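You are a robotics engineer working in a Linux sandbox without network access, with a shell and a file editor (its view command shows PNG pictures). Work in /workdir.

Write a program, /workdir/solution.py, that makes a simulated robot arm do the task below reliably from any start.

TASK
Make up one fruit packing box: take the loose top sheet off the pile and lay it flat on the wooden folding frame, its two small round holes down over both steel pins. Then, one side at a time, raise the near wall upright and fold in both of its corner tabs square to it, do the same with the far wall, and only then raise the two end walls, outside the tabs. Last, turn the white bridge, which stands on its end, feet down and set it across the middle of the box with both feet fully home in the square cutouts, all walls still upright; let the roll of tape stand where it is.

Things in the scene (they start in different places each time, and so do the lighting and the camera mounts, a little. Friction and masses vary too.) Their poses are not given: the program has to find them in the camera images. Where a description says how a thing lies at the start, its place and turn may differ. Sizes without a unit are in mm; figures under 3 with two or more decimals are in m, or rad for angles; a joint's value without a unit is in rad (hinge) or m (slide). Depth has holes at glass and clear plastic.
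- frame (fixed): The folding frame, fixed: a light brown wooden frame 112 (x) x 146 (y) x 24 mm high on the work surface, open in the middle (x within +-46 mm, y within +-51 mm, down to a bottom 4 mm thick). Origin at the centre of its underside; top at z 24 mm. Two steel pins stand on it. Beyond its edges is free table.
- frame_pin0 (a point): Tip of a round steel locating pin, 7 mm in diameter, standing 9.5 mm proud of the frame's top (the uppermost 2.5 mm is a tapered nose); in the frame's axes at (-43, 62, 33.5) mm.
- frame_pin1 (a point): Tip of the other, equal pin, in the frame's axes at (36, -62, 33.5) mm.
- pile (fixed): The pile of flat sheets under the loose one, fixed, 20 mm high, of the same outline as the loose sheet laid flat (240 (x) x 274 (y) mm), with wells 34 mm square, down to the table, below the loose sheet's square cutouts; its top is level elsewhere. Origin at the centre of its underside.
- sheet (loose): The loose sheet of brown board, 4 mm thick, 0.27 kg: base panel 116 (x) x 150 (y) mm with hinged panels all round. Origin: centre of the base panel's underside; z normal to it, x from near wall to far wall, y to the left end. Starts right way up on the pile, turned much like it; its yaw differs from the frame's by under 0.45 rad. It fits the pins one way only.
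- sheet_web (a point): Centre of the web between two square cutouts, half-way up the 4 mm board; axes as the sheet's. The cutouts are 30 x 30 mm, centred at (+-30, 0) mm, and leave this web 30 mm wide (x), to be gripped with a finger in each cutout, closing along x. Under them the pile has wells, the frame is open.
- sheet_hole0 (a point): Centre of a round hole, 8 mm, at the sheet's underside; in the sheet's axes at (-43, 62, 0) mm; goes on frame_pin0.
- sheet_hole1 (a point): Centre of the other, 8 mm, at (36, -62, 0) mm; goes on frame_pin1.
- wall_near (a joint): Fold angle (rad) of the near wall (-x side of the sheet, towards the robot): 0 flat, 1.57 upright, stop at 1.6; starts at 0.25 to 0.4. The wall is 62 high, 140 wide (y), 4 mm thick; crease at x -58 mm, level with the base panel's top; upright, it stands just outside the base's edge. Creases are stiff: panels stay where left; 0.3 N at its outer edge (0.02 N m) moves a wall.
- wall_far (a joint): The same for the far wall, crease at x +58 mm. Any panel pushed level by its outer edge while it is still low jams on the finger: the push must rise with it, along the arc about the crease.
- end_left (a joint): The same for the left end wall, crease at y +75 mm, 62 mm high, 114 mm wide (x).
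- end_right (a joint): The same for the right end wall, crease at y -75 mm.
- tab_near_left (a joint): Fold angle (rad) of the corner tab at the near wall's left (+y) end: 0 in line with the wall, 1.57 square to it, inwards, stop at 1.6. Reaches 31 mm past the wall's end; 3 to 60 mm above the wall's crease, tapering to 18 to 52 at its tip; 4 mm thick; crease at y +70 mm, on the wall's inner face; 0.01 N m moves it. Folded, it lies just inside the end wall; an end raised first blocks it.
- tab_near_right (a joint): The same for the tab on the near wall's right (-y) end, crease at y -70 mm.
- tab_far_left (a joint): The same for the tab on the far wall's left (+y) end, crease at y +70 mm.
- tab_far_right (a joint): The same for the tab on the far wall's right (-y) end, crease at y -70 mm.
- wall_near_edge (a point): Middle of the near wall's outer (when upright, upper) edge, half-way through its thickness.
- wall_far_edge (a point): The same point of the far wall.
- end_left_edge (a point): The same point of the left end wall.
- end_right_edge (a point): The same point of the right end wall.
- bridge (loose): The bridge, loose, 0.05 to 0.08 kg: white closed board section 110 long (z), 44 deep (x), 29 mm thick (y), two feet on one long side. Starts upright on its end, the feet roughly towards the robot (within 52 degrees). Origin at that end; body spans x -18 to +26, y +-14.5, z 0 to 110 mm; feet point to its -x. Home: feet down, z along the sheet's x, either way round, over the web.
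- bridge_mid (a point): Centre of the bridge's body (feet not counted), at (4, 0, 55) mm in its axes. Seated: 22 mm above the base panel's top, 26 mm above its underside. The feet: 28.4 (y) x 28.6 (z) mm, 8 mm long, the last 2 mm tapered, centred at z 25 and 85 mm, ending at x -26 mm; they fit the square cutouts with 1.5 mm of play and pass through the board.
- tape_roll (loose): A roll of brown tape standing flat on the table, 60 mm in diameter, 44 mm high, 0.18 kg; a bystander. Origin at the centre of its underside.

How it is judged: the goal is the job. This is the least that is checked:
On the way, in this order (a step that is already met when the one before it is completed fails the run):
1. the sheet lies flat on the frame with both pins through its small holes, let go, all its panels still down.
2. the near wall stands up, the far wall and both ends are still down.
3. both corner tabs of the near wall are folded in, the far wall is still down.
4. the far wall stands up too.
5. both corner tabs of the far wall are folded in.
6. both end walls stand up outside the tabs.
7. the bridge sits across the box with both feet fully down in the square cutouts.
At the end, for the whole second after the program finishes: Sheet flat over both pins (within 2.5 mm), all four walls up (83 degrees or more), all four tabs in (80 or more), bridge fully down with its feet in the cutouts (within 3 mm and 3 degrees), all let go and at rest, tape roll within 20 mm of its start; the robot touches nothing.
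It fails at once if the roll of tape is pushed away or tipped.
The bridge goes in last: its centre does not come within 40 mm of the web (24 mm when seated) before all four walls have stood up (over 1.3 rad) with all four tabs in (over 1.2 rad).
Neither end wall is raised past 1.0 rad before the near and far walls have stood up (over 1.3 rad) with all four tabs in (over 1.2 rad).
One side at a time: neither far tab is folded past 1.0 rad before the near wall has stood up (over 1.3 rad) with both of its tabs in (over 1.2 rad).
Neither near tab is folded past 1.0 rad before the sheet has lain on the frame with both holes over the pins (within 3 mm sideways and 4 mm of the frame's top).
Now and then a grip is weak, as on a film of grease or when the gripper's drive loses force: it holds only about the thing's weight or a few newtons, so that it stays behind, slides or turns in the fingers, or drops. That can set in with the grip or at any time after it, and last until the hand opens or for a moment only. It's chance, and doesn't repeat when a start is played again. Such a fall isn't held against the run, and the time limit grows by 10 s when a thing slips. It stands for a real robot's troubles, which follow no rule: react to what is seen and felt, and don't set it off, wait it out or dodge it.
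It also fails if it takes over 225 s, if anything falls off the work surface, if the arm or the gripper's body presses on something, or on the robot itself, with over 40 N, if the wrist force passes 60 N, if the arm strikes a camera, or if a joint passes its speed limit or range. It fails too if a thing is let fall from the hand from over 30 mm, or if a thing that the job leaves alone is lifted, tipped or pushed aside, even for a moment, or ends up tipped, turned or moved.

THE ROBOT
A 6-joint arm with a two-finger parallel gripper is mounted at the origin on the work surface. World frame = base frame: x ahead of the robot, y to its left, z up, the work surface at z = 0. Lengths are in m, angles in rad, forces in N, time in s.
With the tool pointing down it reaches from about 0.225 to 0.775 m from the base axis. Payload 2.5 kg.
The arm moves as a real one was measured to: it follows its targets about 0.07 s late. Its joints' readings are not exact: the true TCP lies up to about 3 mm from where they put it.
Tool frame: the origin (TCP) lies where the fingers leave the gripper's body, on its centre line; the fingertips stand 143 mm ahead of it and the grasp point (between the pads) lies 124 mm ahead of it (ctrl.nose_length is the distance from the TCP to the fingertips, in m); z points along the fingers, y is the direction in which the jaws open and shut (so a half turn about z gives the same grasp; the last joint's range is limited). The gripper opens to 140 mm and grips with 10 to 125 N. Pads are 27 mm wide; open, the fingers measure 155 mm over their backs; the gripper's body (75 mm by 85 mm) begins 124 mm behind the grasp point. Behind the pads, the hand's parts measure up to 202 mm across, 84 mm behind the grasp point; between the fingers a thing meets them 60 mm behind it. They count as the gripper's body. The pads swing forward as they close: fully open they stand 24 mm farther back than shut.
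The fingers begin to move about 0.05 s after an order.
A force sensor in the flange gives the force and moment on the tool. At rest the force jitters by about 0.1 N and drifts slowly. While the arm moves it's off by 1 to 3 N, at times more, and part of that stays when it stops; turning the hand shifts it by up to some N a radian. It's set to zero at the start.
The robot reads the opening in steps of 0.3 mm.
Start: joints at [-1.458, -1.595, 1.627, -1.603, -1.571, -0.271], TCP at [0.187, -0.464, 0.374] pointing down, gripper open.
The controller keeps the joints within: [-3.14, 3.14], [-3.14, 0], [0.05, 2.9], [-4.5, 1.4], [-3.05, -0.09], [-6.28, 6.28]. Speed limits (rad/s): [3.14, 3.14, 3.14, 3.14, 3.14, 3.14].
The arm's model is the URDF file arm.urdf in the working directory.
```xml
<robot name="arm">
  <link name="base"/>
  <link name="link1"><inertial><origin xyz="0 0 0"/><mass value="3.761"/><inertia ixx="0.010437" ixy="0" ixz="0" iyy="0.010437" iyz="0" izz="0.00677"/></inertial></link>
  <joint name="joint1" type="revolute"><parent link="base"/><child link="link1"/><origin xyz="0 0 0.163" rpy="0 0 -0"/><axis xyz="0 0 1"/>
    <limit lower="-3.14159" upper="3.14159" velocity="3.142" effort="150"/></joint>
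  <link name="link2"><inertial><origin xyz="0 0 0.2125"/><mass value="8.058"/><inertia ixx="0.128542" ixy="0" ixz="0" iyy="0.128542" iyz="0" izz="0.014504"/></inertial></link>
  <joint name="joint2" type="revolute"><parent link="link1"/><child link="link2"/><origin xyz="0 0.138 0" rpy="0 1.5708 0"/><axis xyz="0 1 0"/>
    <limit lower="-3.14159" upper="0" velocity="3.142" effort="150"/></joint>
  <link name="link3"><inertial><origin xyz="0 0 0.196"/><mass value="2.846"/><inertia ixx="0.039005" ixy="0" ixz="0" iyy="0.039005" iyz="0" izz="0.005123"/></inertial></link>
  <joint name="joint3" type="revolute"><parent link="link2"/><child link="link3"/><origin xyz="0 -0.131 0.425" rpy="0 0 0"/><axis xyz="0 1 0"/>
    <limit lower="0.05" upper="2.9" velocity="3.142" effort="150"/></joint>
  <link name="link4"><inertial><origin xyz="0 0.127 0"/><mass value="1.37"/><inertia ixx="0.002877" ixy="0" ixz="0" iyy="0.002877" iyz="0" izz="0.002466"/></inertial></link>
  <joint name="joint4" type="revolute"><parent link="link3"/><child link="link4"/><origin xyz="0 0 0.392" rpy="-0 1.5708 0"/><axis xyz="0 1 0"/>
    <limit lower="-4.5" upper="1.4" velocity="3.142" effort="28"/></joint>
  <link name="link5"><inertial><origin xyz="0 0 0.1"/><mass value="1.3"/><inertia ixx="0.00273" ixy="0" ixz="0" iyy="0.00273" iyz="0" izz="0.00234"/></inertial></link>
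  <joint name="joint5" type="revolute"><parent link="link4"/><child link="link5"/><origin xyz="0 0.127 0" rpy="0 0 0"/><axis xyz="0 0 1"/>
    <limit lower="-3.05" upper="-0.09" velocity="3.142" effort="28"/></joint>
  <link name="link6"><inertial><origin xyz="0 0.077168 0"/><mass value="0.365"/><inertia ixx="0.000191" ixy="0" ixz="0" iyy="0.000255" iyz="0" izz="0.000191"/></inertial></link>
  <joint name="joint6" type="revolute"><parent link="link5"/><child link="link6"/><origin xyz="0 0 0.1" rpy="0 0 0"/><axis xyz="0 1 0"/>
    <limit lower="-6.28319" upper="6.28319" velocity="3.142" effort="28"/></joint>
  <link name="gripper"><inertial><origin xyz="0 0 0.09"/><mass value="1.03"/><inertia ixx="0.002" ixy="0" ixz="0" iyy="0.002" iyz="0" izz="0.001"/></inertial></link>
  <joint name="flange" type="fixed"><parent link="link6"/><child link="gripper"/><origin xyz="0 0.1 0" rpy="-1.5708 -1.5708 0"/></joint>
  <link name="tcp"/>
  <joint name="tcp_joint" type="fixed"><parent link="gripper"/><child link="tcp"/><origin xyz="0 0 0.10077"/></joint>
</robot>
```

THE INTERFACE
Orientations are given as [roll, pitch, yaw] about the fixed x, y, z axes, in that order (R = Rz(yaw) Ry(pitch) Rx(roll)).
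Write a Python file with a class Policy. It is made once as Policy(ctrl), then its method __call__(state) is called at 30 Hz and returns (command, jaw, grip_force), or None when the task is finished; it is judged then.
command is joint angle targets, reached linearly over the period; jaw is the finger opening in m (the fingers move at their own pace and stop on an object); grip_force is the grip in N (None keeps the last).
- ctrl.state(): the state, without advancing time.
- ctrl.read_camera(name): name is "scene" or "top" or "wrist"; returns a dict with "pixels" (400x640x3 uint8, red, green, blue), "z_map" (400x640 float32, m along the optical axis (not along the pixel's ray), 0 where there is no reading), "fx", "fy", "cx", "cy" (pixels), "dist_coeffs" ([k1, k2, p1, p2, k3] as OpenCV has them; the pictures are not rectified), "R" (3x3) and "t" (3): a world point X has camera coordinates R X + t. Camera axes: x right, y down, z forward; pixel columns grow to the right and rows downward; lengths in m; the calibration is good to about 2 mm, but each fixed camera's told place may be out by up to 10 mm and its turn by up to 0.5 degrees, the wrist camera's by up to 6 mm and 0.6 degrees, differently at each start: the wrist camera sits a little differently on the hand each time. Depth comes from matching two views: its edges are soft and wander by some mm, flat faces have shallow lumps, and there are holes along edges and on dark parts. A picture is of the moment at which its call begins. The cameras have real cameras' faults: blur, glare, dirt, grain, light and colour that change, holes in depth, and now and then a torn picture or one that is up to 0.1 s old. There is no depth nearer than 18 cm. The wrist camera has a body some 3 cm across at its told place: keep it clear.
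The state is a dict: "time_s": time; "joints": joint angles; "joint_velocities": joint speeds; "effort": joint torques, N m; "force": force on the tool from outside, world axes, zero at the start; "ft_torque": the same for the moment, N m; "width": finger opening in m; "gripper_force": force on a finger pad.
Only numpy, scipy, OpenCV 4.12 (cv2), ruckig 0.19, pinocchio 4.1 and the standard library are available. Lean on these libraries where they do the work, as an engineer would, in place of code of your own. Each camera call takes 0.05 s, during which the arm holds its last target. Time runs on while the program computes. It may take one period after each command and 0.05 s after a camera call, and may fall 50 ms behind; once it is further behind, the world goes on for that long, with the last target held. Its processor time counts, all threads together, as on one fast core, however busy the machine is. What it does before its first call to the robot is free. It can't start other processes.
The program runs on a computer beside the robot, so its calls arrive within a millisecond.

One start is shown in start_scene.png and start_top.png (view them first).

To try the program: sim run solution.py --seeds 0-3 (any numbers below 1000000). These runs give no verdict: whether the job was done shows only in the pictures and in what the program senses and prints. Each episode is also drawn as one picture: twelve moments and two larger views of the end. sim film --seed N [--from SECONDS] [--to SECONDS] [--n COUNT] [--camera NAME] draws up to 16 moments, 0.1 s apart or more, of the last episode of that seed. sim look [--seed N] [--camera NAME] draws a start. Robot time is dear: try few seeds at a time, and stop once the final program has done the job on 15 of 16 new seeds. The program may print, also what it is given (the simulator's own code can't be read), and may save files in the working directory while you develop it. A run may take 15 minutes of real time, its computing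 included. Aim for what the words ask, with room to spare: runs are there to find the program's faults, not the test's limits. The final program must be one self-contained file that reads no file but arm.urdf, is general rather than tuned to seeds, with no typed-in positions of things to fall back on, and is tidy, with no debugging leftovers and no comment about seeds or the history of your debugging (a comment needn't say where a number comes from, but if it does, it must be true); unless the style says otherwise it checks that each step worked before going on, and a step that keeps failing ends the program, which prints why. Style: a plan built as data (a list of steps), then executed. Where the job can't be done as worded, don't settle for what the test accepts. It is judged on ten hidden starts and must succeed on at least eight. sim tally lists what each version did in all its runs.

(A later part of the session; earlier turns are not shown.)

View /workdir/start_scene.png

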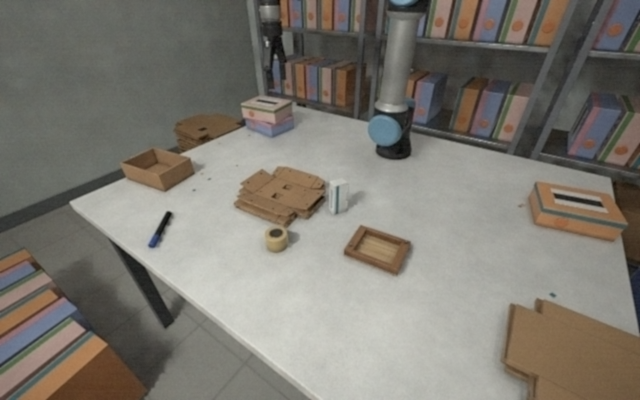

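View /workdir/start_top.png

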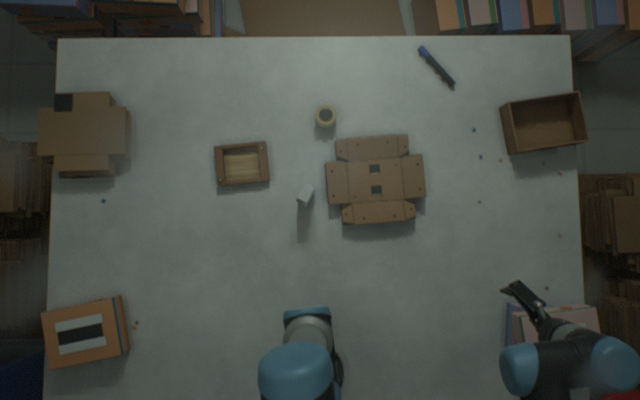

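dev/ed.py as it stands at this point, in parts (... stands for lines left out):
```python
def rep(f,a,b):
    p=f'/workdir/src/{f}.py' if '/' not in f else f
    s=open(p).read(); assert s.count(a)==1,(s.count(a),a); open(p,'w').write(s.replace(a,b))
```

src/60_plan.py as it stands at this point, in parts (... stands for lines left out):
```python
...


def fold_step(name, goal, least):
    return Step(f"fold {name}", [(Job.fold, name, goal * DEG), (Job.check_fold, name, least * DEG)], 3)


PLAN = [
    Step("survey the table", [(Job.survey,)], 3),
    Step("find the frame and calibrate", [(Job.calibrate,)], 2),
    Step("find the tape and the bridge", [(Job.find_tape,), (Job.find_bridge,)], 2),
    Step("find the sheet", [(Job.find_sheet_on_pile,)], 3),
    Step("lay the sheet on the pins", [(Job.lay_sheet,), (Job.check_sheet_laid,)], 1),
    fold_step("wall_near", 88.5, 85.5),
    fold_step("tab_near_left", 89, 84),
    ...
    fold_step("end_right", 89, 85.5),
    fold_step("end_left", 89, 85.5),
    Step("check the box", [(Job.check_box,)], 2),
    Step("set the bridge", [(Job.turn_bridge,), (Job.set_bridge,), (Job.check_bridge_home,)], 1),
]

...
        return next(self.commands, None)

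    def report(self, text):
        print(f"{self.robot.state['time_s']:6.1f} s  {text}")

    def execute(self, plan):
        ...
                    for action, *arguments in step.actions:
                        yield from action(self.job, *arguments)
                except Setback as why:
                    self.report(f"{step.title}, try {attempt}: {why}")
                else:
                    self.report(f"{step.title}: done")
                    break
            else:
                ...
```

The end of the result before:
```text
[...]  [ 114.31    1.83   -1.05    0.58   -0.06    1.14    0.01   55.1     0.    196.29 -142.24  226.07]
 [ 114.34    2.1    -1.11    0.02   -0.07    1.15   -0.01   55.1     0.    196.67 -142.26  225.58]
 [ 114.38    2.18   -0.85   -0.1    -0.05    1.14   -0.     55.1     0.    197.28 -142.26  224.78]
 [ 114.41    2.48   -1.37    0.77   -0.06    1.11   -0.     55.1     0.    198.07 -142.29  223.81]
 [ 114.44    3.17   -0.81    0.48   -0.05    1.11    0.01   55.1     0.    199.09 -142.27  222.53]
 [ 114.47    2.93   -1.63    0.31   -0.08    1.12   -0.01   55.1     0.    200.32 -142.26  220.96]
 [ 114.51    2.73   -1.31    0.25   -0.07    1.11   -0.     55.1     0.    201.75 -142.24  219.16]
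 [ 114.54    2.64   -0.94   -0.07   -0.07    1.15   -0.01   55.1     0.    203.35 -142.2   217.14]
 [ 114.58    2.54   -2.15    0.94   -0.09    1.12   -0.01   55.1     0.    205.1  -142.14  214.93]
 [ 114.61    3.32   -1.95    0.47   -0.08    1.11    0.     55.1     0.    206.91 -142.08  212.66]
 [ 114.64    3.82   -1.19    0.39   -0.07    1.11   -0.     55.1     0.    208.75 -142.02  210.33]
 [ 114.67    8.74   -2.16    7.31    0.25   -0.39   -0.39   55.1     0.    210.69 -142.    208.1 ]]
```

View /workdir/pics/part_0_4.png

View /workdir/pics/part_1_4.png

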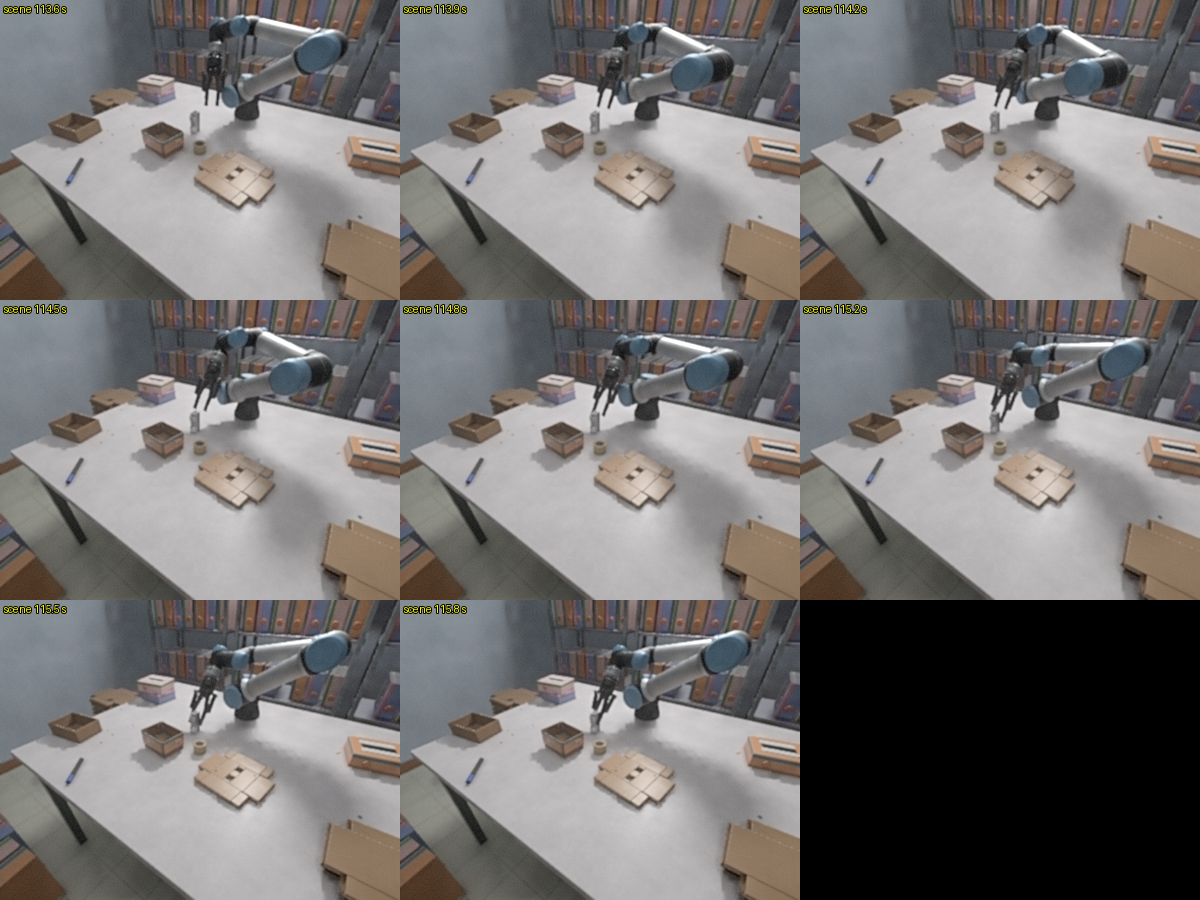

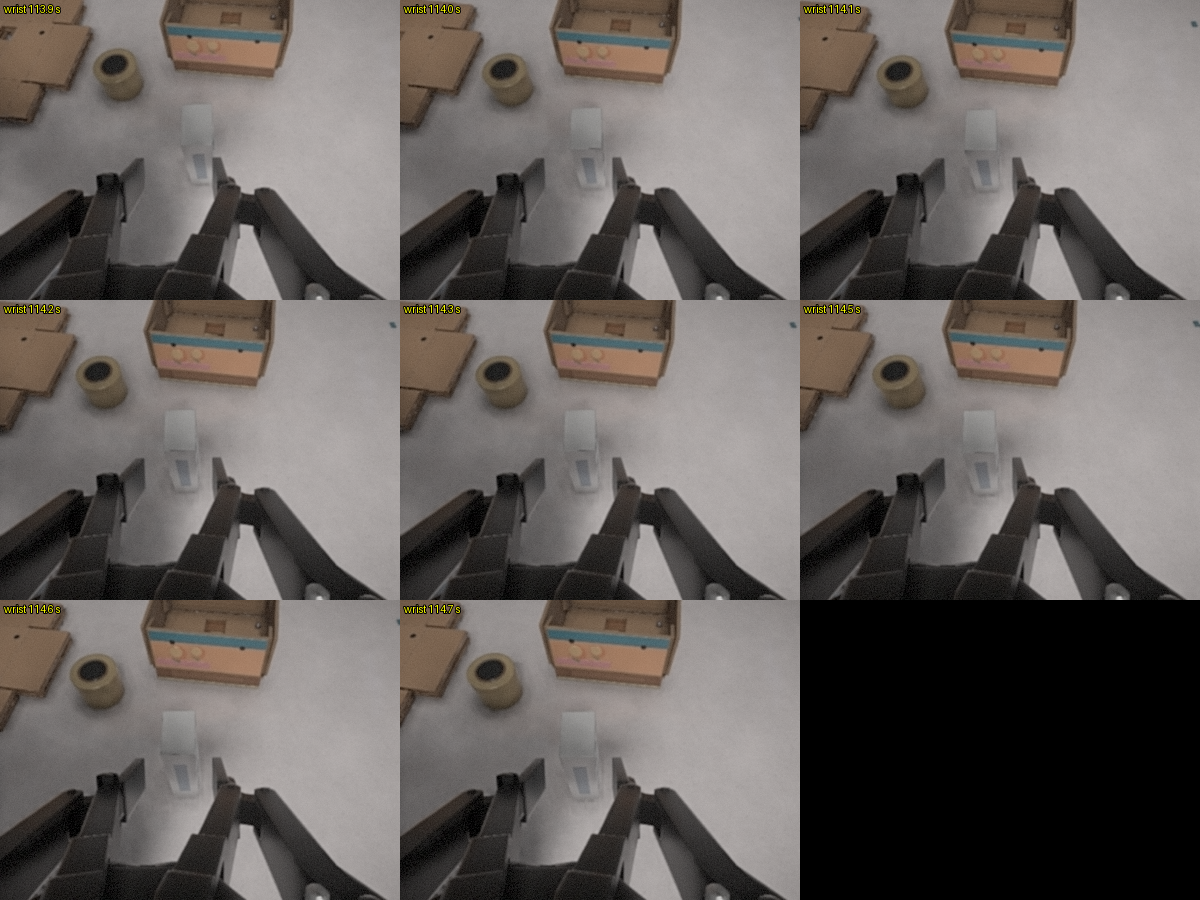

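```bash
cd /workdir; python3 - <<'E'
import sys,re; sys.path.insert(0,'dev')
from ed import rep
def between(f,a,b,new):
    p=f'src/{f}.py'; s=open(p).read(); i=s.index(a); j=s.index(b,i) if b else len(s); open(p,'w').write(s[:i]+new+s[j:])

rep('20_shapes','WELLS = cutout_strip(17, 20) + [box(-58, 58, 17, 30, 0, 20), box(-58, 58, -30, -17, 0, 20)]',
 '# The wells as depth shows them: raised edges come out about a pixel fat.\nWELLS = cutout_strip(16.2, 20) + [box(-58, 58, 16.2, 30, 0, 20), box(-58, 58, -30, -16.2, 0, 20)]')

rep('30_vision','def mismatch(','''def stray_mask(view, backdrop, height):
    """Pixels that stand out from the known scene by more than height."""
    expected = cv2.erode(view.render(backdrop)[0], np.ones((7, 7), np.uint8))
    seen = view.depth > 0
    proud = expected - view.depth
    proud -= np.median(proud[seen])
    return cv2.morphologyEx((seen & (proud > height)).astype(np.uint8), cv2.MORPH_OPEN, np.ones((3, 3), np.uint8)) > 0


def blobs(view, mask):
    """The points of each sizeable patch of the mask."""
    count, labels, stats, _ = cv2.connectedComponentsWithStats(grow(mask, 3).astype(np.uint8))
    patches = [mask & (labels == k) for k in range(1, count) if stats[k, cv2.CC_STAT_AREA] > 400]
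    return [apply(view.pose, view.rays[patch] * view.depth[patch, None]) for patch in patches]


def mismatch(''')

# ---- robot
rep('40_robot','''        """Least gap from the hand and the wrist to the obstacles, and from the hand to the forearm."""''',
'''        """Least gap from the hand and the wrist to the obstacles, the forearm and the arm's own column."""''')
rep('40_robot','''        return min(own, (distance_to(obstacles, np.vstack([centres, links])) - radii).min())''',
'''        column = np.hypot(*wrist3[:2]) - 0.25
        return min(own, column, (distance_to(obstacles, np.vstack([centres, links])) - radii).min())''')
rep('40_robot','''        self.held_width = self.lost_at = None
''','''        self.held_width = None      # the opening at which something is held
        self.lost_at = None         # the TCP pose at which it left the fingers
''')
rep('40_robot','''        self.home = np.array(self.state["joints"], float)
        self.joints, self.jaw, self.grip = self.home.copy(), JAW_OPEN, 20.0''','''        self.joints, self.jaw, self.grip = np.array(self.state["joints"], float), JAW_OPEN, 20.0''')
rep('40_robot','''    def tick(self):
''','''    @property
    def grip_is_weak(self):
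        return self.state["gripper_force"] < 0.7 * self.grip

    def tick(self):
''')
between('40_robot','    def grasp(','    def release(','''    def grasp(self, width, force):
        """Close on a thing of the given width; close afresh if the pads do not press."""
        self.grip = force
        for _ in range(3):
            yield from self.set_jaw(0.0)
            yield from self.wait(0.1)
            if abs(self.state["width"] - width) > 5 * MM:
                raise Setback(f"the fingers closed to {self.state['width'] / MM:.1f} mm, not {width / MM:.0f} mm")
            if not self.grip_is_weak:
                self.held_width, self.lost_at = self.state["width"], None
                return
            yield from self.release(width + 6 * MM)
        raise Setback("the grip stays weak")

''')
between('40_robot','    def follow(','    def line(','''    def follow(self, poses, speed, limit=CRASH_FORCE):
        """Move through the poses in straight lines; stop and back off if the force jumps by limit."""
        poses = [self.pose] + list(poses)
        marks = np.cumsum([0] + [pose_gap(a, b) + 1e-9 for a, b in zip(poses, poses[1:])])
        forces, trail = [self.state["force"]] * 3, []
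        for share in timed_shares(marks[-1], speed, max(3.5 * speed, 0.15)):
            place = np.interp(share * marks[-1], marks, np.arange(len(marks)))
            k = min(int(place), len(poses) - 2)
            trail.append(self.joints)
            yield from self.step_to(between(poses[k], poses[k + 1], place - k))
            forces.append(self.state["force"])
            # Two readings in a row: single ones can be wild.
            if np.linalg.norm(forces[-2:] - np.median(forces[-25:-2], axis=0), axis=1).min() > limit:
                for joints in trail[-5::-1][:5]:
                    self.joints = joints
                    yield from self.tick()
                raise Setback("the hand ran into something")

''')
rep('40_robot','''    def line(self, pose, speed=0.2):
        yield from self.follow([pose], speed)
''','''    def line(self, pose, speed=0.2, limit=CRASH_FORCE):
        yield from self.follow([pose], speed, limit)
''')
between('40_robot','    def feel_down(','    def travel(','''    def feel(self, depth, direction=(0, 0, -1), limit=3.5, speed=0.009):
        """Creep on by at most depth; on touching something stop there and return True."""
        yield from self.wait(0.2)
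        start, way = self.pose, np.array(direction, float)
        steps = int(max(depth, 0) / speed / DT) + 1
        forces = [-way @ self.state["force"]] * 3

        def pose_at(step):
            return shift(*way * depth * np.clip(step / steps, 0, 1)) @ start

        for step in range(1, steps + 6):
            yield from self.step_to(pose_at(step))
            forces.append(-way @ self.state["force"])
            if min(forces[-2:]) > min(np.median(forces[-22:-2]), np.median(forces[:9]) + 3) + limit:
                yield from self.step_to(pose_at(step - 4))
                yield from self.wait(0.15)
                return True
        return False

''')

# ---- job
rep('50_job','SHEET_GRIP, BRIDGE_GRIP = 35.0, 35.0','FIRM_GRIP, LIGHT_GRIP = 35.0, 12.0')
rep('50_job','''def wrap(angle):''','''# What is in the fingers: its name, its pose in the tool's axes, and the TCP pose at which to put it down in need.
Load = namedtuple("Load", "name in_hand refuge")


def wrap(angle):''')
rep('50_job','''        self.top_error = np.zeros(2)
''','''        self.load = None
''')
between('50_job','    def top_cloud(','        yaws = np.arange(-0.9','''    def survey(self):
        """Rough places of all things, from the top camera."""
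        yield from self.robot.look(1)
        cloud = (yield from self.robot.shoot("top", 3)).cloud()
        cloud = levelled(cloud[np.linalg.norm(cloud[:, :2] - WORK_CENTRE, axis=1) < WORK_RADIUS + 0.15])
''')
rep('50_job','''        self.top_error = rough[:2, 3] - self.frame[:2, 3]
''','''        top_camera_error = shift(*self.frame[:2, 3] - rough[:2, 3])
''')
rep('50_job','shift(*-self.top_error) @','top_camera_error @')
rep('50_job','np.abs(result.fun).max() > 6','np.abs(result.fun).max() > 12')
rep('50_job','''        robot, rough, sightings = self.robot, self.frame, []
''','''        robot, rough, place, sightings = self.robot, self.frame, self.frame, []
''')
rep('50_job','''robot.look_at(self.frame[:3, 3], yaw_of(self.frame) + yaw * DEG, 0.30, self.scene(),
                                            aside=aside, ahead=0.025)
            yaws = yaw_of(self.frame) + np.arange(-0.18, 0.19, 0.06)
            guess = search(levelled(view.cloud()), [(ORIGIN, FRAME)], yaws, self.frame[:2, 3], 0.04).pose''','''robot.look_at(place[:3, 3], yaw_of(place) + yaw * DEG, 0.30, self.scene(),
                                            aside=aside, ahead=0.025)
            yaws = yaw_of(place) + np.arange(-0.18, 0.19, 0.06)
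            guess = search(levelled(view.cloud()), [(ORIGIN, FRAME)], yaws, place[:2, 3], 0.04).pose''')
rep('50_job','self.frame = flat(*pose[:2, 3], 0, yaw_of(pose))','place = flat(*pose[:2, 3], 0, yaw_of(pose))')
rep('50_job','return self.frame @ nudge(np.r_','return place @ nudge(np.r_')

between('50_job','    def find_bridge(','    def fit_sheet(','''    def spot_bridge(self, view):
        """The bridge's pose in the view, whichever face it rests on; None if it is not there."""
        backdrop = self.scene("bridge")
        guesses = [self.bridge]
        patches = blobs(view, stray_mask(view, backdrop, 8 * MM))
        for points in sorted(patches, key=lambda p: np.linalg.norm(p[:, :2].mean(0) - self.bridge[:2, 3]))[:2]:
            top = np.percentile(points[:, 2], 90)
            centre, _, degrees = cv2.minAreaRect((points[points[:, 2] > top - 15 * MM, :2] / MM).astype(np.float32))
            for rest, quarter in itertools.product(BRIDGE_RESTS.values(), range(4)):
                floor = top - corners_of([(rest, BRIDGE)])[:, 2].max()
                if floor > -12 * MM:
                    guesses.append(flat(*np.array(centre) * MM, floor, (degrees + 90 * quarter) * DEG) @ rest)
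        fits = [fit_pose(view, guess, bridge_parts, backdrop, strides=COARSE) for guess in guesses]
        poses = [pose for pose, agreement in fits if agreement > 0.6]
        if poses:
            best = poses[int(np.argmin(mismatches(view, map(bridge_parts, poses), backdrop)))]
            pose, agreement = fit_pose(view, best, bridge_parts, backdrop)
            if agreement > 0.85:
                return pose
        return None

    def find_bridge(self):
        """Look where the bridge was last known and, if it is not there, all round from higher up."""
        point, yaw = np.r_[self.bridge[:2, 3], 0], yaw_of(self.robot.pose)
        for swing, distance, ahead in ((0, 0.39, 0.02), (np.pi / 2, 0.52, 0.0), (-np.pi / 2, 0.52, 0.0)):
            view = yield from self.robot.look_at(point, yaw + swing, distance, self.scene(), ahead)
            pose = self.spot_bridge(view)
            if pose is not None:
                moved = np.linalg.norm(pose[:2, 3] - point[:2])
                self.bridge = pose
                if moved > 0.05:
                    view = yield from self.robot.look_at(np.r_[pose[:2, 3], 0], yaw + swing, 0.39, self.scene())
                    pose = self.spot_bridge(view)
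                    self.bridge = self.bridge if pose is None else pose
                return
        raise Setback("the bridge is not to be found")

''')
between('30_vision','def mismatch(',None,'''def mismatches(view, candidates, backdrop):
    """How badly the view fits each candidate, a list of parts, set before the backdrop."""
    view = view.cut((slice(0, None), slice(0, None)), 2)
    behind = view.render(backdrop)[0]
    return [np.minimum(np.abs(np.minimum(view.render(parts)[0], behind) - view.depth), 12 * MM)[view.depth > 0].mean()
            for parts in candidates]


''')
rep('20_shapes','def corners_of(','''def bridge_parts(bridge):
    return [(bridge, BRIDGE)]


def corners_of(''')

between('50_job','    def view_sheet(','    # -------- folding','''    def view_sheet(self, distance=0.33):
        yaw = self.nearest_yaw(yaw_of(self.sheet) + np.pi / 2)
        return (yield from self.robot.look_at(self.sheet[:3, 3], yaw, distance, self.scene(), ahead=0.05))

    def read_folds(self, view):
        """Take up any fold that is far from what it was thought to be."""
        cloud = view.cloud()[::2]
        cloud = cloud[distance_to(bridge_parts(self.bridge), cloud) > 3 * MM]
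        for name in PANELS:
            angle = measure_fold(cloud, self.sheet, self.folds, name)
            if angle is not None and abs(angle - self.folds[name]) > 5 * DEG:
                self.folds[name] = angle

    def find_sheet_on_pile(self):
        view = yield from self.view_sheet()
        for _ in range(2):
            if self.fit_sheet(view, list(PANELS), [], with_pile=True) < 0.85:
                raise Setback("the sheet does not fit its picture")
        pile, cover = self.pile, [(self.sheet, BASE), (self.pile, TABLE)]
        x, y, yaw = fit(view, lambda v: [(pile @ flat(v[0], v[1], 0, v[2]), WELLS)], [3 * MM, 3 * MM, 0.04],
                        cover, margin=0).values
        self.pile = pile @ flat(x, y, 0, yaw)

    def find_fallen_sheet(self):
        """Find the sheet wherever it has come to lie, and the bridge too if the sheet may have hit it."""
        backdrop = self.scene("sheet", "bridge")
        view = yield from self.view_sheet(0.36)
        if self.fit_sheet(view, list(PANELS), backdrop) < 0.93:
            view = yield from self.view_sheet(0.46)
            cloud, stray = view.cloud(), stray_mask(view, backdrop, 2.5 * MM)[view.depth > 0]
            yaws = yaw_of(self.sheet) + np.arange(-0.8, 0.81, 0.05)
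            outline = search(np.c_[cloud[:, :2], stray * PILE_TOP], [(ORIGIN, PILE)], yaws, self.sheet[:2, 3], 0.15).pose
            base = apply(inv(outline), cloud[stray])
            base = base[(np.abs(base[:, :2]) < (0.045, 0.06)).all(1)]
            if len(base) < 200:
                raise Setback("the sheet is not to be found")
            slope_x, slope_y, top = np.linalg.lstsq(np.c_[base[:, :2], np.ones(len(base))], base[:, 2], rcond=None)[0]
            self.sheet = outline @ shift(z=top) @ turn(np.arctan(slope_y), -np.arctan(slope_x)) @ shift(z=-BOARD)
            for closer in (False, True):
                if closer:
                    view = yield from self.view_sheet()
                self.read_folds(view)
                agreement = self.fit_sheet(view, list(PANELS), backdrop)
            if agreement < 0.85:
                raise Setback("the fallen sheet does not fit its picture")

    # -------- holding things

    def take(self, name, width, force):
        """Grip a thing, lift it clear, and make sure that the grip holds."""
        robot = self.robot
        yield from robot.grasp(width, force)
        self.load = Load(name, inv(robot.pose) @ getattr(self, name), robot.pose)
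        yield from robot.lift(22 * MM, 0.08, limit=32.0)
        robot.grip = FIRM_GRIP
        yield from robot.wait(0.15)
        self.require_hold(firm=True)

    def require_hold(self, firm=False):
        if self.robot.lost_at is not None:
            raise Setback(f"the {self.load.name} slipped out of the fingers")
        if firm and self.robot.grip_is_weak:
            raise Setback(f"the grip on the {self.load.name} has gone weak")

    def parts_of(self, name, pose):
        return sheet_parts(pose, self.folds) if name == "sheet" else bridge_parts(pose)

    def carry(self, place):
        """Bring the held thing to a pose in the open."""
        name, in_hand, _ = self.load
        yield from self.robot.travel(place @ inv(in_hand), self.scene(name), speed=1.2,
                                     load=spheres_over(self.parts_of(name, in_hand)))
        self.require_hold()

    def see_load(self):
        """Measure how the held thing sits in the fingers; it may have slid or swung."""
        robot, (name, in_hand, _) = self.robot, self.load
        view = yield from robot.look()
        self.require_hold()
        hand, backdrop = view.pose @ inv(robot.mount), self.scene(name)
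        pads, fits = hand @ shift(z=NOSE - 12 * MM), []
        for slide, swing in itertools.product((0, 12 * MM), np.array([0, 12, -12, 28, -28]) * DEG):
            guess = shift(z=-slide) @ pads @ turn(y=swing) @ inv(pads) @ hand @ in_hand
            fits.append(fit_pose(view, guess, lambda pose: self.parts_of(name, pose), backdrop))
            if fits[-1][1] > 0.93:
                break
        pose, agreement = max(fits, key=lambda found: found[1])
        if agreement < 0.8:
            raise Setback(f"the {name} is not in the fingers as it should be")
        self.load = self.load._replace(in_hand=inv(hand) @ pose)
        if np.arccos(min(-(inv(in_hand) @ self.load.in_hand)[2, 2] * -1, 1)) > 22 * DEG:
            raise Setback(f"the {name} has turned in the fingers")

    def seat(self, goal, start):
        """Lower the held thing from start above its goal until it is home, searching round if it is blocked."""
        robot = self.robot
        for offset in SEARCH_RING:
            home = goal @ shift(*offset) @ inv(self.load.in_hand)
            yield from robot.line(shift(z=start) @ home, 0.06)
            yield from robot.feel(start + 1.5 * MM, limit=4.5)
            self.require_hold()
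            if robot.sensed_pose[2, 3] - home[2, 3] < 2.5 * MM:
                return
            yield from robot.lift(home[2, 3] + start - robot.pose[2, 3], 0.05)
            yield from self.see_load()
        raise Setback(f"the {self.load.name} does not go home")

    def let_go(self, spare, back):
        """Open the fingers by spare and draw them back; the thing is noted as lying where it was let go or lost."""
        robot, (name, in_hand, _) = self.robot, self.load
        pose = (robot.pose if robot.lost_at is None else robot.lost_at) @ in_hand
        if robot.lost_at is not None:
            pose[2, 3] = min(pose[2, 3], FRAME_TOP if name == "sheet" else BRIDGE_HALF[0])
        setattr(self, name, pose)
        self.load = None
        yield from robot.release(min(robot.held_width + spare, JAW_OPEN))
        yield from robot.line(robot.pose @ shift(z=-back) if name == "sheet" else shift(z=back) @ robot.pose, 0.15)

    def free_hand(self):
        """After a setback: put down whatever is still in the fingers, and rise clear."""
        robot = self.robot
        if self.load and robot.lost_at is None:
            refuge = self.load.refuge
            if np.linalg.norm(robot.pose[:2, 3] - refuge[:2, 3]) > 0.04:
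                yield from self.carry(shift(z=45 * MM) @ refuge @ self.load.in_hand)
            yield from robot.feel(robot.pose[2, 3] - refuge[2, 3], speed=0.018)
        if self.load:
            yield from self.let_go(12 * MM if self.load.name == "sheet" else 24 * MM, 40 * MM)
        elif robot.jaw == 0 and robot.state["width"] > 5 * MM:
            yield from robot.release(min(robot.state["width"] + 8 * MM, JAW_OPEN))
        tips = (robot.pose @ shift(z=NOSE))[2, 3]
        if tips < 0.13:
            yield from robot.lift(0.13 - tips)

    # -------- the sheet

    def grip_pose(self, base, depth, jaw):
        """TCP pose with the fingertips depth below the middle of base, closing along its x."""
        side = self.nearest_yaw(yaw_of(base) + np.pi / 2) - yaw_of(base)
        return hand_at(base @ shift(z=-depth) @ turn(z=side) @ POINT_DOWN, jaw)

    def pick_sheet(self):
        robot, jaw = self.robot, WEB + 6 * MM
        yield from robot.travel(self.grip_pose(self.sheet, -40 * MM, jaw), self.scene(), jaw)
        yield from robot.line(self.grip_pose(self.sheet, -9 * MM, jaw), 0.1)
        inwards, on_pile = -self.sheet[:3, 2], inv(self.pile) @ self.sheet
        touched = yield from robot.feel(15 * MM, inwards)
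        if touched:
            yield from robot.lift(0.8 * MM, 0.02)
        depth = -(inv(self.sheet) @ robot.pose @ shift(z=tip_reach(jaw)))[2, 3]
        if depth < -BOARD:
            raise Setback("the fingers missed the cutouts")
        if np.linalg.norm(on_pile[:2, 3]) < 0.04 and abs(on_pile[2, 3] - PILE_TOP) < 2 * MM:
            # The fingers push the sheet square over the pile's wells, and can then go deep.
            wells = self.sheet @ inv(flat(*on_pile[:2, 3], 0, yaw_of(on_pile)))
            yield from robot.line(self.grip_pose(wells, depth, jaw), 0.03)
            self.sheet, touched = wells, False
        if not touched and (yield from robot.feel(FINGER_DEPTH - depth, inwards, speed=0.014)):
            yield from robot.lift(0.8 * MM, 0.02)
        # A light grip at first keeps the pads from squeezing in against the wells' sides.
        yield from self.take("sheet", WEB, LIGHT_GRIP)

    def lay_sheet(self):
        if self.sheet_is_seated():
            return
        goal = self.frame @ shift(z=FRAME_TOP)
        yield from self.pick_sheet()
        yield from self.see_load()
        self.require_hold(firm=True)
        yield from self.carry(shift(z=35 * MM) @ goal)
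        self.load = self.load._replace(refuge=goal @ inv(self.load.in_hand))
        yield from self.see_load()
        yield from self.seat(goal, PIN_HEIGHT + 3 * MM)
        yield from self.let_go(12 * MM, 50 * MM)

    def sheet_is_seated(self):
        miss = inv(self.frame @ shift(z=FRAME_TOP)) @ self.sheet
        return (np.linalg.norm(miss[:2, 3]) < 2.2 * MM and abs(miss[2, 3]) < 1.8 * MM
                and tilt_of(miss) < 1.3 * DEG and abs(yaw_of(miss)) < 2 * DEG)

    def check_sheet_laid(self):
        view = yield from self.view_sheet(0.30)
        if self.fit_sheet(view, list(PANELS), self.scene("sheet")) < 0.85 or not self.sheet_is_seated():
            raise Setback("the sheet is not flat over both pins")

''')
rep('50_job','''np.arccos(min(-(inv(in_hand) @ self.load.in_hand)[2, 2] * -1, 1))''','tilt_of(inv(in_hand) @ self.load.in_hand)')
rep('40_robot','''    def lift(self, height, speed=0.2):
        yield from self.line(shift(z=height) @ self.pose, speed)''','''    def lift(self, height, speed=0.2, limit=CRASH_FORCE):
        yield from self.line(shift(z=height) @ self.pose, speed, limit)''')

between('50_job','    def bridge_grasp(',None,'''    def free_spots(self):
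        """Places on the table within easy reach: roomy ones near the bridge first."""
        spots = np.array([(r * np.cos(a), r * np.sin(a), 0.015) for r in np.arange(0.36, 0.63, 0.04)
                          for a in np.arange(-0.7, 0.71, 0.1)])
        room = distance_to(self.scene("bridge", "table"), spots)
        cost = np.linalg.norm(spots[:, :2] - self.bridge[:2, 3], axis=1) * 0.1 - np.minimum(room, 0.12)
        return [spots[k, :2] for k in np.argsort(cost)[:12] if room[k] > 0.075]

    def hand_fits(self, bridge, grasp, margin):
        """Whether the opened hand can come down on the bridge at that pose, and leave it again."""
        path = [shift(z=height) @ bridge @ grasp.pose for height in (BRIDGE_HOVER, 0.04, 0)]
        spheres, near = hand_spheres(grasp.width + grasp.spare), self.robot.joints
        return (self.arm.path_clearance(path, near, spheres, self.scene("bridge", "table")) > margin
                and self.arm.path_clearance(path[-1:], near, spheres, [(ORIGIN, TABLE)]) > -4 * MM)

    def usable_grasps(self, bridge, grasps):
        return (grasp for grasp in grasps if self.hand_fits(bridge, grasp, 4 * MM))

    def least_turn_first(self, grasps):
        """The grasps by slant as they come, and within a slant by how far the hand has to turn."""
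        hand = self.robot.pose
        return [grasp for _, group in itertools.groupby(grasps, key=lambda grasp: grasp.slant)
                for grasp in sorted(group, key=lambda grasp: -hand[:3, 1] @ (self.bridge @ grasp.pose)[:3, 1])]

    def plan_bridge_move(self):
        """A grasp and a place to set the bridge down that bring it a quarter turn nearer to feet down,
        or, if there is no room for that, take it as it lies to where there is."""
        up, spots = up_axis(self.bridge), self.free_spots()
        grasps = self.least_turn_first(turning_grasps(up) + upright_grasps(up))
        for grasp in self.usable_grasps(self.bridge, grasps):
            closing = grasp.pose[:3, 1]
            rest = shift(z=np.abs(grasp.new_up) @ BRIDGE_HALF + FOOT_HEIGHT * (grasp.new_up[2] > 0.5))
            rest[:3, :3] = closing, np.cross(grasp.new_up, closing), grasp.new_up
            yaw = np.arctan2(*(self.bridge[:2, :3] @ closing)[::-1])
            for swing, spot in itertools.product(np.array([0, 1, -1, 2, -2, 3, -3, 4, -4]) * 30 * DEG, spots):
                place = flat(*spot, 0, yaw + swing) @ rest
                onward = turning_grasps(grasp.new_up)[:4] if grasp.new_up[2] < 0.5 else upright_grasps(grasp.new_up)
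                if self.hand_fits(place, grasp, 15 * MM) and any(self.hand_fits(place, g, 20 * MM) for g in onward):
                    return grasp, place
        raise Setback("there is no way to take the bridge")

    def pick_bridge(self, grasp):
        robot, hand = self.robot, self.bridge @ grasp.pose
        yield from robot.travel(shift(z=BRIDGE_HOVER) @ hand, self.scene(), grasp.width + grasp.spare)
        yield from robot.line(hand, 0.09, limit=12.0)
        yield from self.take("bridge", grasp.width, FIRM_GRIP)

    def turn_bridge(self):
        """Set the bridge down on its feet, by as many quarter turns as that takes."""
        robot = self.robot
        for _ in range(5):
            yield from self.find_bridge()
            if up_axis(self.bridge)[2] > 0:
                return
            grasp, place = self.plan_bridge_move()
            yield from self.pick_bridge(grasp)
            yield from self.carry(shift(z=28 * MM) @ place)
            self.load = self.load._replace(refuge=place @ grasp.pose)
            yield from robot.line(shift(z=12 * MM) @ place @ grasp.pose, 0.04, limit=8.0)
            yield from robot.feel(17 * MM, speed=0.012)
            yield from self.let_go(grasp.spare, BRIDGE_HOVER)
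        raise Setback("the bridge is still not on its feet")

    def set_bridge(self):
        if self.bridge_is_home():
            return
        robot = self.robot
        grasps = self.least_turn_first([g for g in upright_grasps(up_axis(self.bridge)) if g.width < 0.04])
        grasp = next(self.usable_grasps(self.bridge, grasps), None)
        if grasp is None:
            raise Setback("there is no room to take the bridge from above")
        yield from self.pick_bridge(grasp)
        goal = self.sheet @ BRIDGE_SEAT
        if (goal @ grasp.pose)[:3, 0] @ robot.pose[:3, 0] < 0:
            goal = goal @ turn(z=np.pi)
        # In through the middle of the gap that the near and far walls leave.
        lean = WALL_HEIGHT * (np.cos(self.folds["wall_far"]) - np.cos(self.folds["wall_near"])) / 2
        above = shift(*self.sheet[:3, 0] * lean) @ shift(z=WALL_HEIGHT + 25 * MM) @ goal
        yield from self.carry(above)
        yield from self.see_load()
        yield from robot.line(above @ inv(self.load.in_hand), 0.06)
        yield from robot.line(shift(z=-WALL_HEIGHT - 9 * MM) @ robot.pose, 0.06, limit=8.0)
        self.load = self.load._replace(refuge=goal @ inv(self.load.in_hand))
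        yield from self.see_load()
        yield from self.seat(goal, FOOT_HEIGHT + 3 * MM)
        yield from self.let_go(16 * MM, BRIDGE_HOVER)

    def bridge_is_home(self):
        miss = inv(self.sheet @ BRIDGE_SEAT) @ self.bridge
        return np.abs(miss[:3, 3]).max() < 1.8 * MM and tilt_of(miss) < 1.8 * DEG and abs(miss[1, 0]) < 2 * DEG

    def inspect_box(self):
        """Measure the whole box from above."""
        yaw = self.nearest_yaw(yaw_of(self.sheet))
        view = yield from self.robot.look_at(self.sheet[:3, 3], yaw, 0.29, self.scene(), ahead=0.012)
        if self.fit_sheet(view, list(PANELS), self.scene("sheet")) < 0.97:
            self.read_folds(view)
            if self.fit_sheet(view, list(PANELS), self.scene("sheet")) < 0.8:
                raise Setback("the box does not fit its picture")
        if not self.sheet_is_seated():
            raise Setback("the box is no longer flat over both pins")
        return view

    def slack_panels(self):
        return [name for name in PANELS if self.folds[name] < (84.5 if name in WALLS else 82) * DEG]

    def square_box(self):
        """Push up again any wall that has sagged, until the whole box is square."""
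        yield from self.inspect_box()
        walls = [name for name in self.slack_panels() if name in WALLS]
        for name in walls:
            yield from self.fold(name, 88.5 * DEG)
        if walls:
            yield from self.inspect_box()
        if self.slack_panels():
            raise Setback(f"not square: {', '.join(self.slack_panels())}")

    def check_bridge_home(self):
        view = yield from self.inspect_box()
        pose, agreement = fit_pose(view, self.bridge, bridge_parts, self.scene("bridge"))
        if agreement > 0.85:
            self.bridge = pose
        if agreement <= 0.85 or not self.bridge_is_home():
            raise Setback("the bridge is not home")
        if self.slack_panels():
            raise Setback(f"not square: {', '.join(self.slack_panels())}")


''')
rep('50_job','class Job:','''# A hold on the bridge: the TCP pose in its axes, the width gripped, how much wider the fingers open,
# the hand's slant from the vertical at the pick, and the bridge's axis that is up when it is set down.
Grasp = namedtuple("Grasp", "pose width spare slant new_up")


def up_axis(bridge):
    """The bridge's own axis that points up."""
    up = bridge[2, :3]
    return np.sign(up) * (np.abs(up) == np.abs(up).max())


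def bridge_grasp(closing, up, new_up, slant):
    """The pads cover the bridge's centre if they can, clear of the table and with the bridge clear of the knuckles."""
    approach = -np.cos(slant) * up - np.sin(slant) * new_up
    across, width = np.cross(closing, approach), 2 * np.abs(closing) @ BRIDGE_HALF
    past_centre = [9 * MM, tip_reach(width) - 74 * MM - np.abs(approach) @ BRIDGE_HALF]
    past_centre += [(np.abs(axis) @ BRIDGE_HALF - 5 * MM - PAD_HALF_WIDTH * abs(across @ axis)) / -(approach @ axis)
                    for axis in (up, new_up)]
    tips = np.eye(4)
    tips[:3, :3] = np.c_[across, closing, approach]
    spare = 24 * MM if width < 0.1 else 16 * MM
    return Grasp(hand_at(tips @ shift(z=min(past_centre)), width), width, spare, slant, new_up)


def turning_grasps(up):
    """Slanted holds for a quarter turn: from its back on to an end, from an end or a side on to its feet."""
    x, _, z = np.eye(3)
    return [bridge_grasp(side * np.cross(up, new_up), up, new_up, slant * DEG)
            for slant in (45, 38, 30, 23) for new_up in ([x, -x] if up[2] else [z]) for side in (1, -1)]


def upright_grasps(up):
    """Holds from straight above."""
    return [bridge_grasp(side * axis, up, up, 0.0) for axis in np.eye(3)[1:] if not axis @ up for side in (1, -1)]


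class Job:''')
rep('50_job','''        hand = self.robot.pose
        return [grasp for _, group in itertools.groupby(grasps, key=lambda grasp: grasp.slant)''','''        hand = self.robot.pose
        return [grasp for _, group in itertools.groupby(grasps, key=lambda grasp: (grasp.slant, grasp.width))''')
rep('50_job','''"""The grasps by slant as they come, and within a slant by how far the hand has to turn."""''','''"""The grasps as they come, but like ones in the order of how far the hand has to turn."""''')
rep('50_job','self.least_turn_first([g for g in upright_grasps(up_axis(self.bridge)) if g.width < 0.04])','self.least_turn_first(upright_grasps(up_axis(self.bridge)))')
rep('50_job','SEARCH_RING = ','BRIDGE_HOVER = 75 * MM                                     # the hand waits this far above a grasp\nSEARCH_RING = ')
rep('20_shapes','BRIDGE_SEAT = ','FOOT_HEIGHT = 8 * MM\nBRIDGE_SEAT = ')
rep('50_job','"bridge": [(self.bridge, BRIDGE)]','"bridge": bridge_parts(self.bridge)')
rep('50_job','("bridge", [(standing, BRIDGE)],','("bridge", bridge_parts(standing),')
E
cat > src/60_plan.py <<'E'
# ---------------------------------------------------------------- the plan

# An action is a method of Job and its arguments.  A step's actions are run in turn; if one of
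# them reports a setback, the recovery actions are run and the step is tried again.
Step = namedtuple("Step", "title actions recovery tries")
FREE_HAND = [(Job.free_hand,)]


def fold_step(name, goal, least):
    return Step(f"fold {name}", [(Job.fold, name, goal * DEG), (Job.check_fold, name, least * DEG)],
                FREE_HAND + [(Job.check_fold, name, -np.inf)], 3)


PLAN = [
    Step("survey the table", [(Job.survey,)], [], 3),
    Step("find the frame", [(Job.calibrate,)], [], 3),
    Step("find the tape and the bridge", [(Job.find_tape,), (Job.find_bridge,)], [], 3),
    Step("find the sheet", [(Job.find_sheet_on_pile,)], [], 3),
    Step("lay the sheet on the pins", [(Job.lay_sheet,), (Job.check_sheet_laid,)],
         FREE_HAND + [(Job.find_fallen_sheet,)], 6),
    fold_step("wall_near", 88, 85.5),
    fold_step("tab_near_left", 89.5, 84),
    fold_step("tab_near_right", 89.5, 84),
    fold_step("wall_far", 88, 85.5),
    fold_step("tab_far_left", 89.5, 84),
    fold_step("tab_far_right", 89.5, 84),
    fold_step("end_right", 88.5, 85.5),
    fold_step("end_left", 88.5, 85.5),
    Step("square the box", [(Job.square_box,)], FREE_HAND, 3),
    Step("set the bridge", [(Job.turn_bridge,), (Job.set_bridge,), (Job.check_bridge_home,)],
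         FREE_HAND + [(Job.mend_after_bridge,)], 7),
]


class Policy:
    def __init__(self, ctrl):
        self.robot = Robot(ctrl)
        self.job = Job(self.robot)
        self.commands = self.execute(PLAN)

    def __call__(self, state):
        self.robot.state = state
        return next(self.commands, None)

    def report(self, text):
        print(f"{self.robot.state['time_s']:6.1f} s  {text}")

    def execute(self, plan):
        for step in plan:
            for attempt in range(1, step.tries + 1):
                try:
                    for action, *arguments in (step.recovery if attempt > 1 else []) + step.actions:
                        yield from action(self.job, *arguments)
                except Setback as why:
                    self.report(f"{step.title}, try {attempt}: {why}")
                else:
                    self.report(f"{step.title}: done")
                    break
            else:
                self.report(f"stopped: could not {step.title} in {step.tries} tries")
                return
E
python3 - <<'E'
import sys; sys.path.insert(0,'dev')
from ed import rep
rep('50_job','    def check_bridge_home(','''    def mend_after_bridge(self):
        """A bridge that came down at the box may have pushed a wall out."""
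        if np.linalg.norm(self.bridge[:2, 3] - self.sheet[:2, 3]) < 0.14:
            yield from self.find_bridge()
            yield from self.square_box()

    def check_bridge_home(''')
f='/workdir/dev/trace.py'
rep(f,"'feel_down'","'feel'")
s=open(f).read().split('\n')
s=[l for l in s if 'held_sheet' not in l and 'held_bridge' not in l]
s='\n'.join(s).replace("'check_box'","'inspect_box'").replace("_ls=least","""_wrapgen(Job,'see_load',lambda s,r:print('     in hand',round(_t(),1),s.load.in_hand[:3,3]*1e3,s.load.in_hand[2,:3],round(s.robot.state['gripper_force'])))
_wrapgen(Job,'find_fallen_sheet',lambda s,r:print('     fallen',_six(s.sheet),np.array(list(s.folds.values()))))
_wrapgen(Job,'pick_bridge',lambda s,r,g:print('     picked slant',round(g.slant/DEG)))
_ls=least""").replace("""        for i,ac in enumerate(st.actions):
            if ac[0] is f: st.actions[i]=(g,)+tuple(ac[1:])""","""        for lst in (st.actions,st.recovery):
          for i,ac in enumerate(lst):
            if ac[0] is f: lst[i]=(g,)+tuple(ac[1:])""").replace("""        print('     log',tag)""","""        T=np.array(_LOG['ticks']); w=(T[1:,8]<.7*T[:-1,8])&(T[:-1,8]>9)&(T[1:,15]==0)&(T[:-1,15]==0); print('     weak at',[(round(t,1),round(g)) for t,g in T[1:][w][:,[0,8]].tolist()])
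        print('     log',tag)""").replace("s.robot.pose[:3,3]])","s.robot.pose[:3,3],s.robot.jaw])")
open(f,'w').write(s)
E
sh build.sh; time sim run dev/traced.py --seeds 1,3,6,7 | grep -v ': done'
```

```text
seed 1: ran (132.67 s, 5.17 s of it while the program computed)
  peaks (forces smoothed over 0.04 s; joint_speed as a share of its limit): {'wrist_N': 13.98, 'joint_speed': 0.72}
  printed:
         calib [ 2.34 -2.55  2.28  2.99  1.97 -1.33  2.94  3.03  0.27 -5.6   1.48] worst [0.51 2.67 0.87 0.48 0.13 1.42]
         bridge [665.73  -5.99  54.87] [-1. -0.  0.]
         on pile [ 504.02 -205.3     0.05   -0.19   -0.21    1.55] [-8.33  4.62 20.   -0.   -0.   -1.81] [ 0.36  0.3   0.32  0.27  0.    0.01 -0.    0.01]
         feel 18.2 True tipz 20.8
         feel 20.6 False tipz 7.0
         grasp 21.0 0.02929 11.912782242634421
         in hand 22.4 [  1.58  -0.07 129.98] [ 0.  0. -1.] 36
         in hand 26.4 [  1.64  -0.01 130.03] [ 0. -0. -1.] 36
         feel 29.3 True tipz 11.1
         laid [ 0.24 -0.07 24.01 -0.03 -0.03 -0.06]
          wall_near 88.3
          tab_near_left 90.0
          tab_near_right 89.8
          wall_far 88.1
          tab_far_left 90.1
          tab_far_right 89.8
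          end_right 89.2
          end_left 89.2
         box [-0.19 -0.47 23.71 -0.01  0.   -0.08] [88.23 87.7  88.69 89.15 89.36 89.98 88.35 90.11]
         bridge [665.84  -5.22  54.68] [-1.    0.01  0.02]
         grasp 106.1 0.02842 34.356892704963684
         picked slant 30
         feel 113.2 True tipz 27.6
         bridge [597.01  58.82  29.84] [-0.  0.  1.]
         grasp 119.3 0.02784 34.753426909446716
         picked slant 0
         in hand 123.3 [ -0.31   0.14 133.75] [ 0.    0.01 -1.  ] 35
         in hand 125.8 [ -0.45   0.07 133.77] [ 0. -0. -1.] 35
         feel 128.1 True tipz 41.1
         box [-0.15 -0.57 23.72 -0.03 -0.   -0.05] [88.18 87.63 88.64 89.21 89.43 89.89 88.71 90.24]
         home [  0.17  -0.23  -0.14   0.06   0.35 179.81]
         fits 0.993 0.992 0.995 0.993 0.974 0.988 0.987 0.582 0.970 0.962 0.976 0.990 0.973 0.978 0.988 0.988 0.990 0.974
         weak at []
         log 556_273
seed 3: ran (131.3 s, 5.07 s of it while the program computed)
  peaks (forces smoothed over 0.04 s; joint_speed as a share of its limit): {'wrist_N': 13.76, 'joint_speed': 0.72}
  printed:
         calib [-2.22 -0.21  3.96  3.02  4.87 -3.02 -0.87  0.47  0.6  -5.44  2.74] worst [0.8  2.78 0.99 0.34 0.11 0.87]
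         bridge [487.8   23.7   55.01] [-1.   -0.02  0.01]
         on pile [ 502.66 -215.69   -0.04   -0.19   -0.23   -8.84] [-7.61 -3.74 20.    0.    0.   -1.  ] [ 0.34  0.36  0.39  0.29 -0.01 -0.01  0.   -0.01]
         feel 18.7 False tipz 13.9
         feel 20.2 False tipz 6.9
         grasp 20.6 0.02958 11.366892121732235
         in hand 22.0 [ -0.91   0.11 129.52] [ 0. -0. -1.] 36
         in hand 26.2 [ -0.97   0.14 131.96] [ 0. -0. -1.] 35
         feel 29.2 True tipz 13.1
         laid [ 0.2  -0.11 24.03 -0.05  0.02  0.02]
          wall_near 88.2
          tab_near_left 89.1
          tab_near_right 90.5
          wall_far 87.9
          tab_far_left 90.0
          tab_far_right 89.9
          end_right 88.8
          end_left 88.5
         box [-0.06 -0.11 23.8  -0.   -0.02  0.05] [88.26 87.65 88.74 88.67 88.29 88.53 89.55 88.47]
         bridge [488.24  24.64  54.8 ] [-1.    0.01  0.01]
         grasp 105.7 0.02813 34.53246831893921
         picked slant 45
         feel 112.5 True tipz 25.6
         bridge [478.92  47.54  29.94] [-0. -0.  1.]
         grasp 118.3 0.02784 35.00618577003479
         picked slant 0
         in hand 122.2 [  0.64   0.16 133.67] [ 0.    0.01 -1.  ] 35
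         in hand 124.6 [  0.68   0.34 133.69] [-0.   -0.01 -1.  ] 35
         feel 126.7 True tipz 41.4
         box [-0.01 -0.23 23.8  -0.02 -0.05  0.  ] [88.1  87.61 88.78 88.71 88.26 88.9  89.61 88.72]
         home [  0.23  -0.03  -0.07   0.15  -0.16 179.78]
         fits 0.997 0.995 0.995 0.998 0.971 0.988 0.988 0.646 0.971 0.965 0.979 0.996 0.973 0.981 0.989 0.989 0.991 0.978
         weak at []
         log 565_250
seed 6: ran (135.55 s, 5.47 s of it while the program computed)
  peaks (forces smoothed over 0.04 s; joint_speed as a share of its limit): {'wrist_N': 25.57, 'joint_speed': 0.72}
  printed:
         calib [-3.22 -1.15  5.25  3.42  1.81  1.36 -2.55  1.07 -3.12 -4.27 -1.69] worst [0.45 1.83 1.44 0.46 0.39 0.91]
         bridge [654.1  -11.87  55.03] [-1.   -0.02  0.01]
         on pile [522.54 222.07   0.02   0.03  -0.28  -1.6 ] [-7.24 -7.44 20.   -0.    0.   -3.54] [ 0.39  0.37  0.37  0.26  0.    0.02  0.01 -0.  ]
         feel 17.5 True tipz 20.8
         feel 19.9 False tipz 7.0
         grasp 20.2 0.02958 8.864860609173775
      21.1 s  lay the sheet on the pins, try 1: the sheet slipped out of the fingers
         fallen [522.93 221.53  19.99   0.07  -0.35  -1.58] [ 0.39  0.37  0.37  0.26 -0.    0.03 -0.    0.01]
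         feel 27.7 False tipz 14.0
         feel 28.9 False tipz 6.9
         grasp 29.2 0.02929 11.561024263501167
         in hand 30.6 [ -0.52   0.12 129.36] [-0.  0. -1.] 36
         in hand 34.8 [ -0.52   0.08 129.4 ] [-0.  0. -1.] 36
         feel 37.7 True tipz 10.8
         laid [ 0.01 -0.67 23.92 -0.03  0.01 -0.05]
          wall_near 87.9
          tab_near_left 87.4
          tab_near_right 86.8
          wall_far 87.9
          tab_far_left 87.3
          tab_far_right 86.8
          end_right 87.9
          end_left 87.9
         box [-0.21 -0.11 23.77 -0.06  0.01 -0.03] [88.1  87.97 88.85 88.13 89.06 88.25 90.33 86.36]
         bridge [653.4  -12.38  54.71] [-1.   -0.02 -0.  ]
         grasp 108.8 0.02842 34.20507073402405
         picked slant 30
         feel 116.1 True tipz 26.0
         bridge [ 318.18 -174.27   29.99] [ 0.   -0.01  1.  ]
         grasp 122.3 0.02784 34.691948890686035
         picked slant 0
         in hand 126.3 [  0.98   0.3  133.56] [ 0.   -0.02 -1.  ] 34
         in hand 128.9 [  0.88   0.26 133.54] [ 0.   -0.01 -1.  ] 34
         feel 131.0 True tipz 41.2
         box [-0.26  0.05 23.77 -0.06 -0.01  0.03] [88.11 87.96 88.95 88.06 89.41 87.97 90.65 86.02]
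         home [ 0.25 -0.62  0.06  0.07  0.04 -0.05]
         fits 0.996 0.997 0.997 0.996 0.973 0.988 0.989 0.749 0.997 0.971 0.960 0.984 0.994 0.974 0.982 0.989 0.990 0.989 0.987
         weak at []
         log 526_-241
seed 7: ran (85.18 s, 3.74 s of it while the program computed)
  peaks (forces smoothed over 0.04 s; joint_speed as a share of its limit): {'wrist_N': 15.07, 'joint_speed': 0.72}
  printed:
         calib [ 0.79  0.04  2.2   6.27 -2.63 -0.13 -0.02  1.53  0.49 -5.27 -0.76] worst [0.71 2.04 1.03 0.44 0.13 0.8 ]
         bridge [494.21  19.62  55.04] [-1.  0.  0.]
         on pile [ 569.   -215.36   -0.12   -0.22   -0.24    7.93] [-3.51 -4.83 20.    0.   -0.   -2.35] [ 0.32  0.33  0.33  0.4  -0.01  0.01 -0.   -0.01]
         feel 20.3 False tipz 13.9
         feel 21.7 False tipz 6.9
         grasp 22.1 0.02958 11.367840841412544
         in hand 23.4 [ -0.73  -0.02 129.49] [ 0. -0. -1.] 36
         in hand 27.5 [ -0.7    0.03 129.43] [ 0. -0. -1.] 36
         feel 30.4 True tipz 10.9
         laid [ 0.18 -0.12 24.06 -0.02 -0.02 -0.29]
          wall_near 88.0
          tab_near_left 88.5
          tab_near_right 88.8
          wall_far 87.6
          tab_far_left 89.3
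          tab_far_right 89.1
      80.7 s  fold end_right, try 1: no room for the fingers at end_right
          end_right 27.0
      82.4 s  fold end_right, try 2: no room for the fingers at end_right
          end_right 27.1
      83.8 s  fold end_right, try 3: no room for the fingers at end_right
      83.8 s  stopped: could not fold end_right in 3 tries
         fits 0.997 0.997 0.995 0.996 0.975 0.990 0.990 0.850 0.975 0.966 0.977
         weak at []
         log 512_173
seed 1 drawn, picture: /workdir/pics/film_14_1.png
seed 3 drawn, picture: /workdir/pics/film_14_3.png
seed 6 drawn, picture: /workdir/pics/film_14_6.png
seed 7 drawn, picture: /workdir/pics/film_14_7.png
4 run

real	2m55.177s
user	0m0.026s
sys	0m0.008s
```

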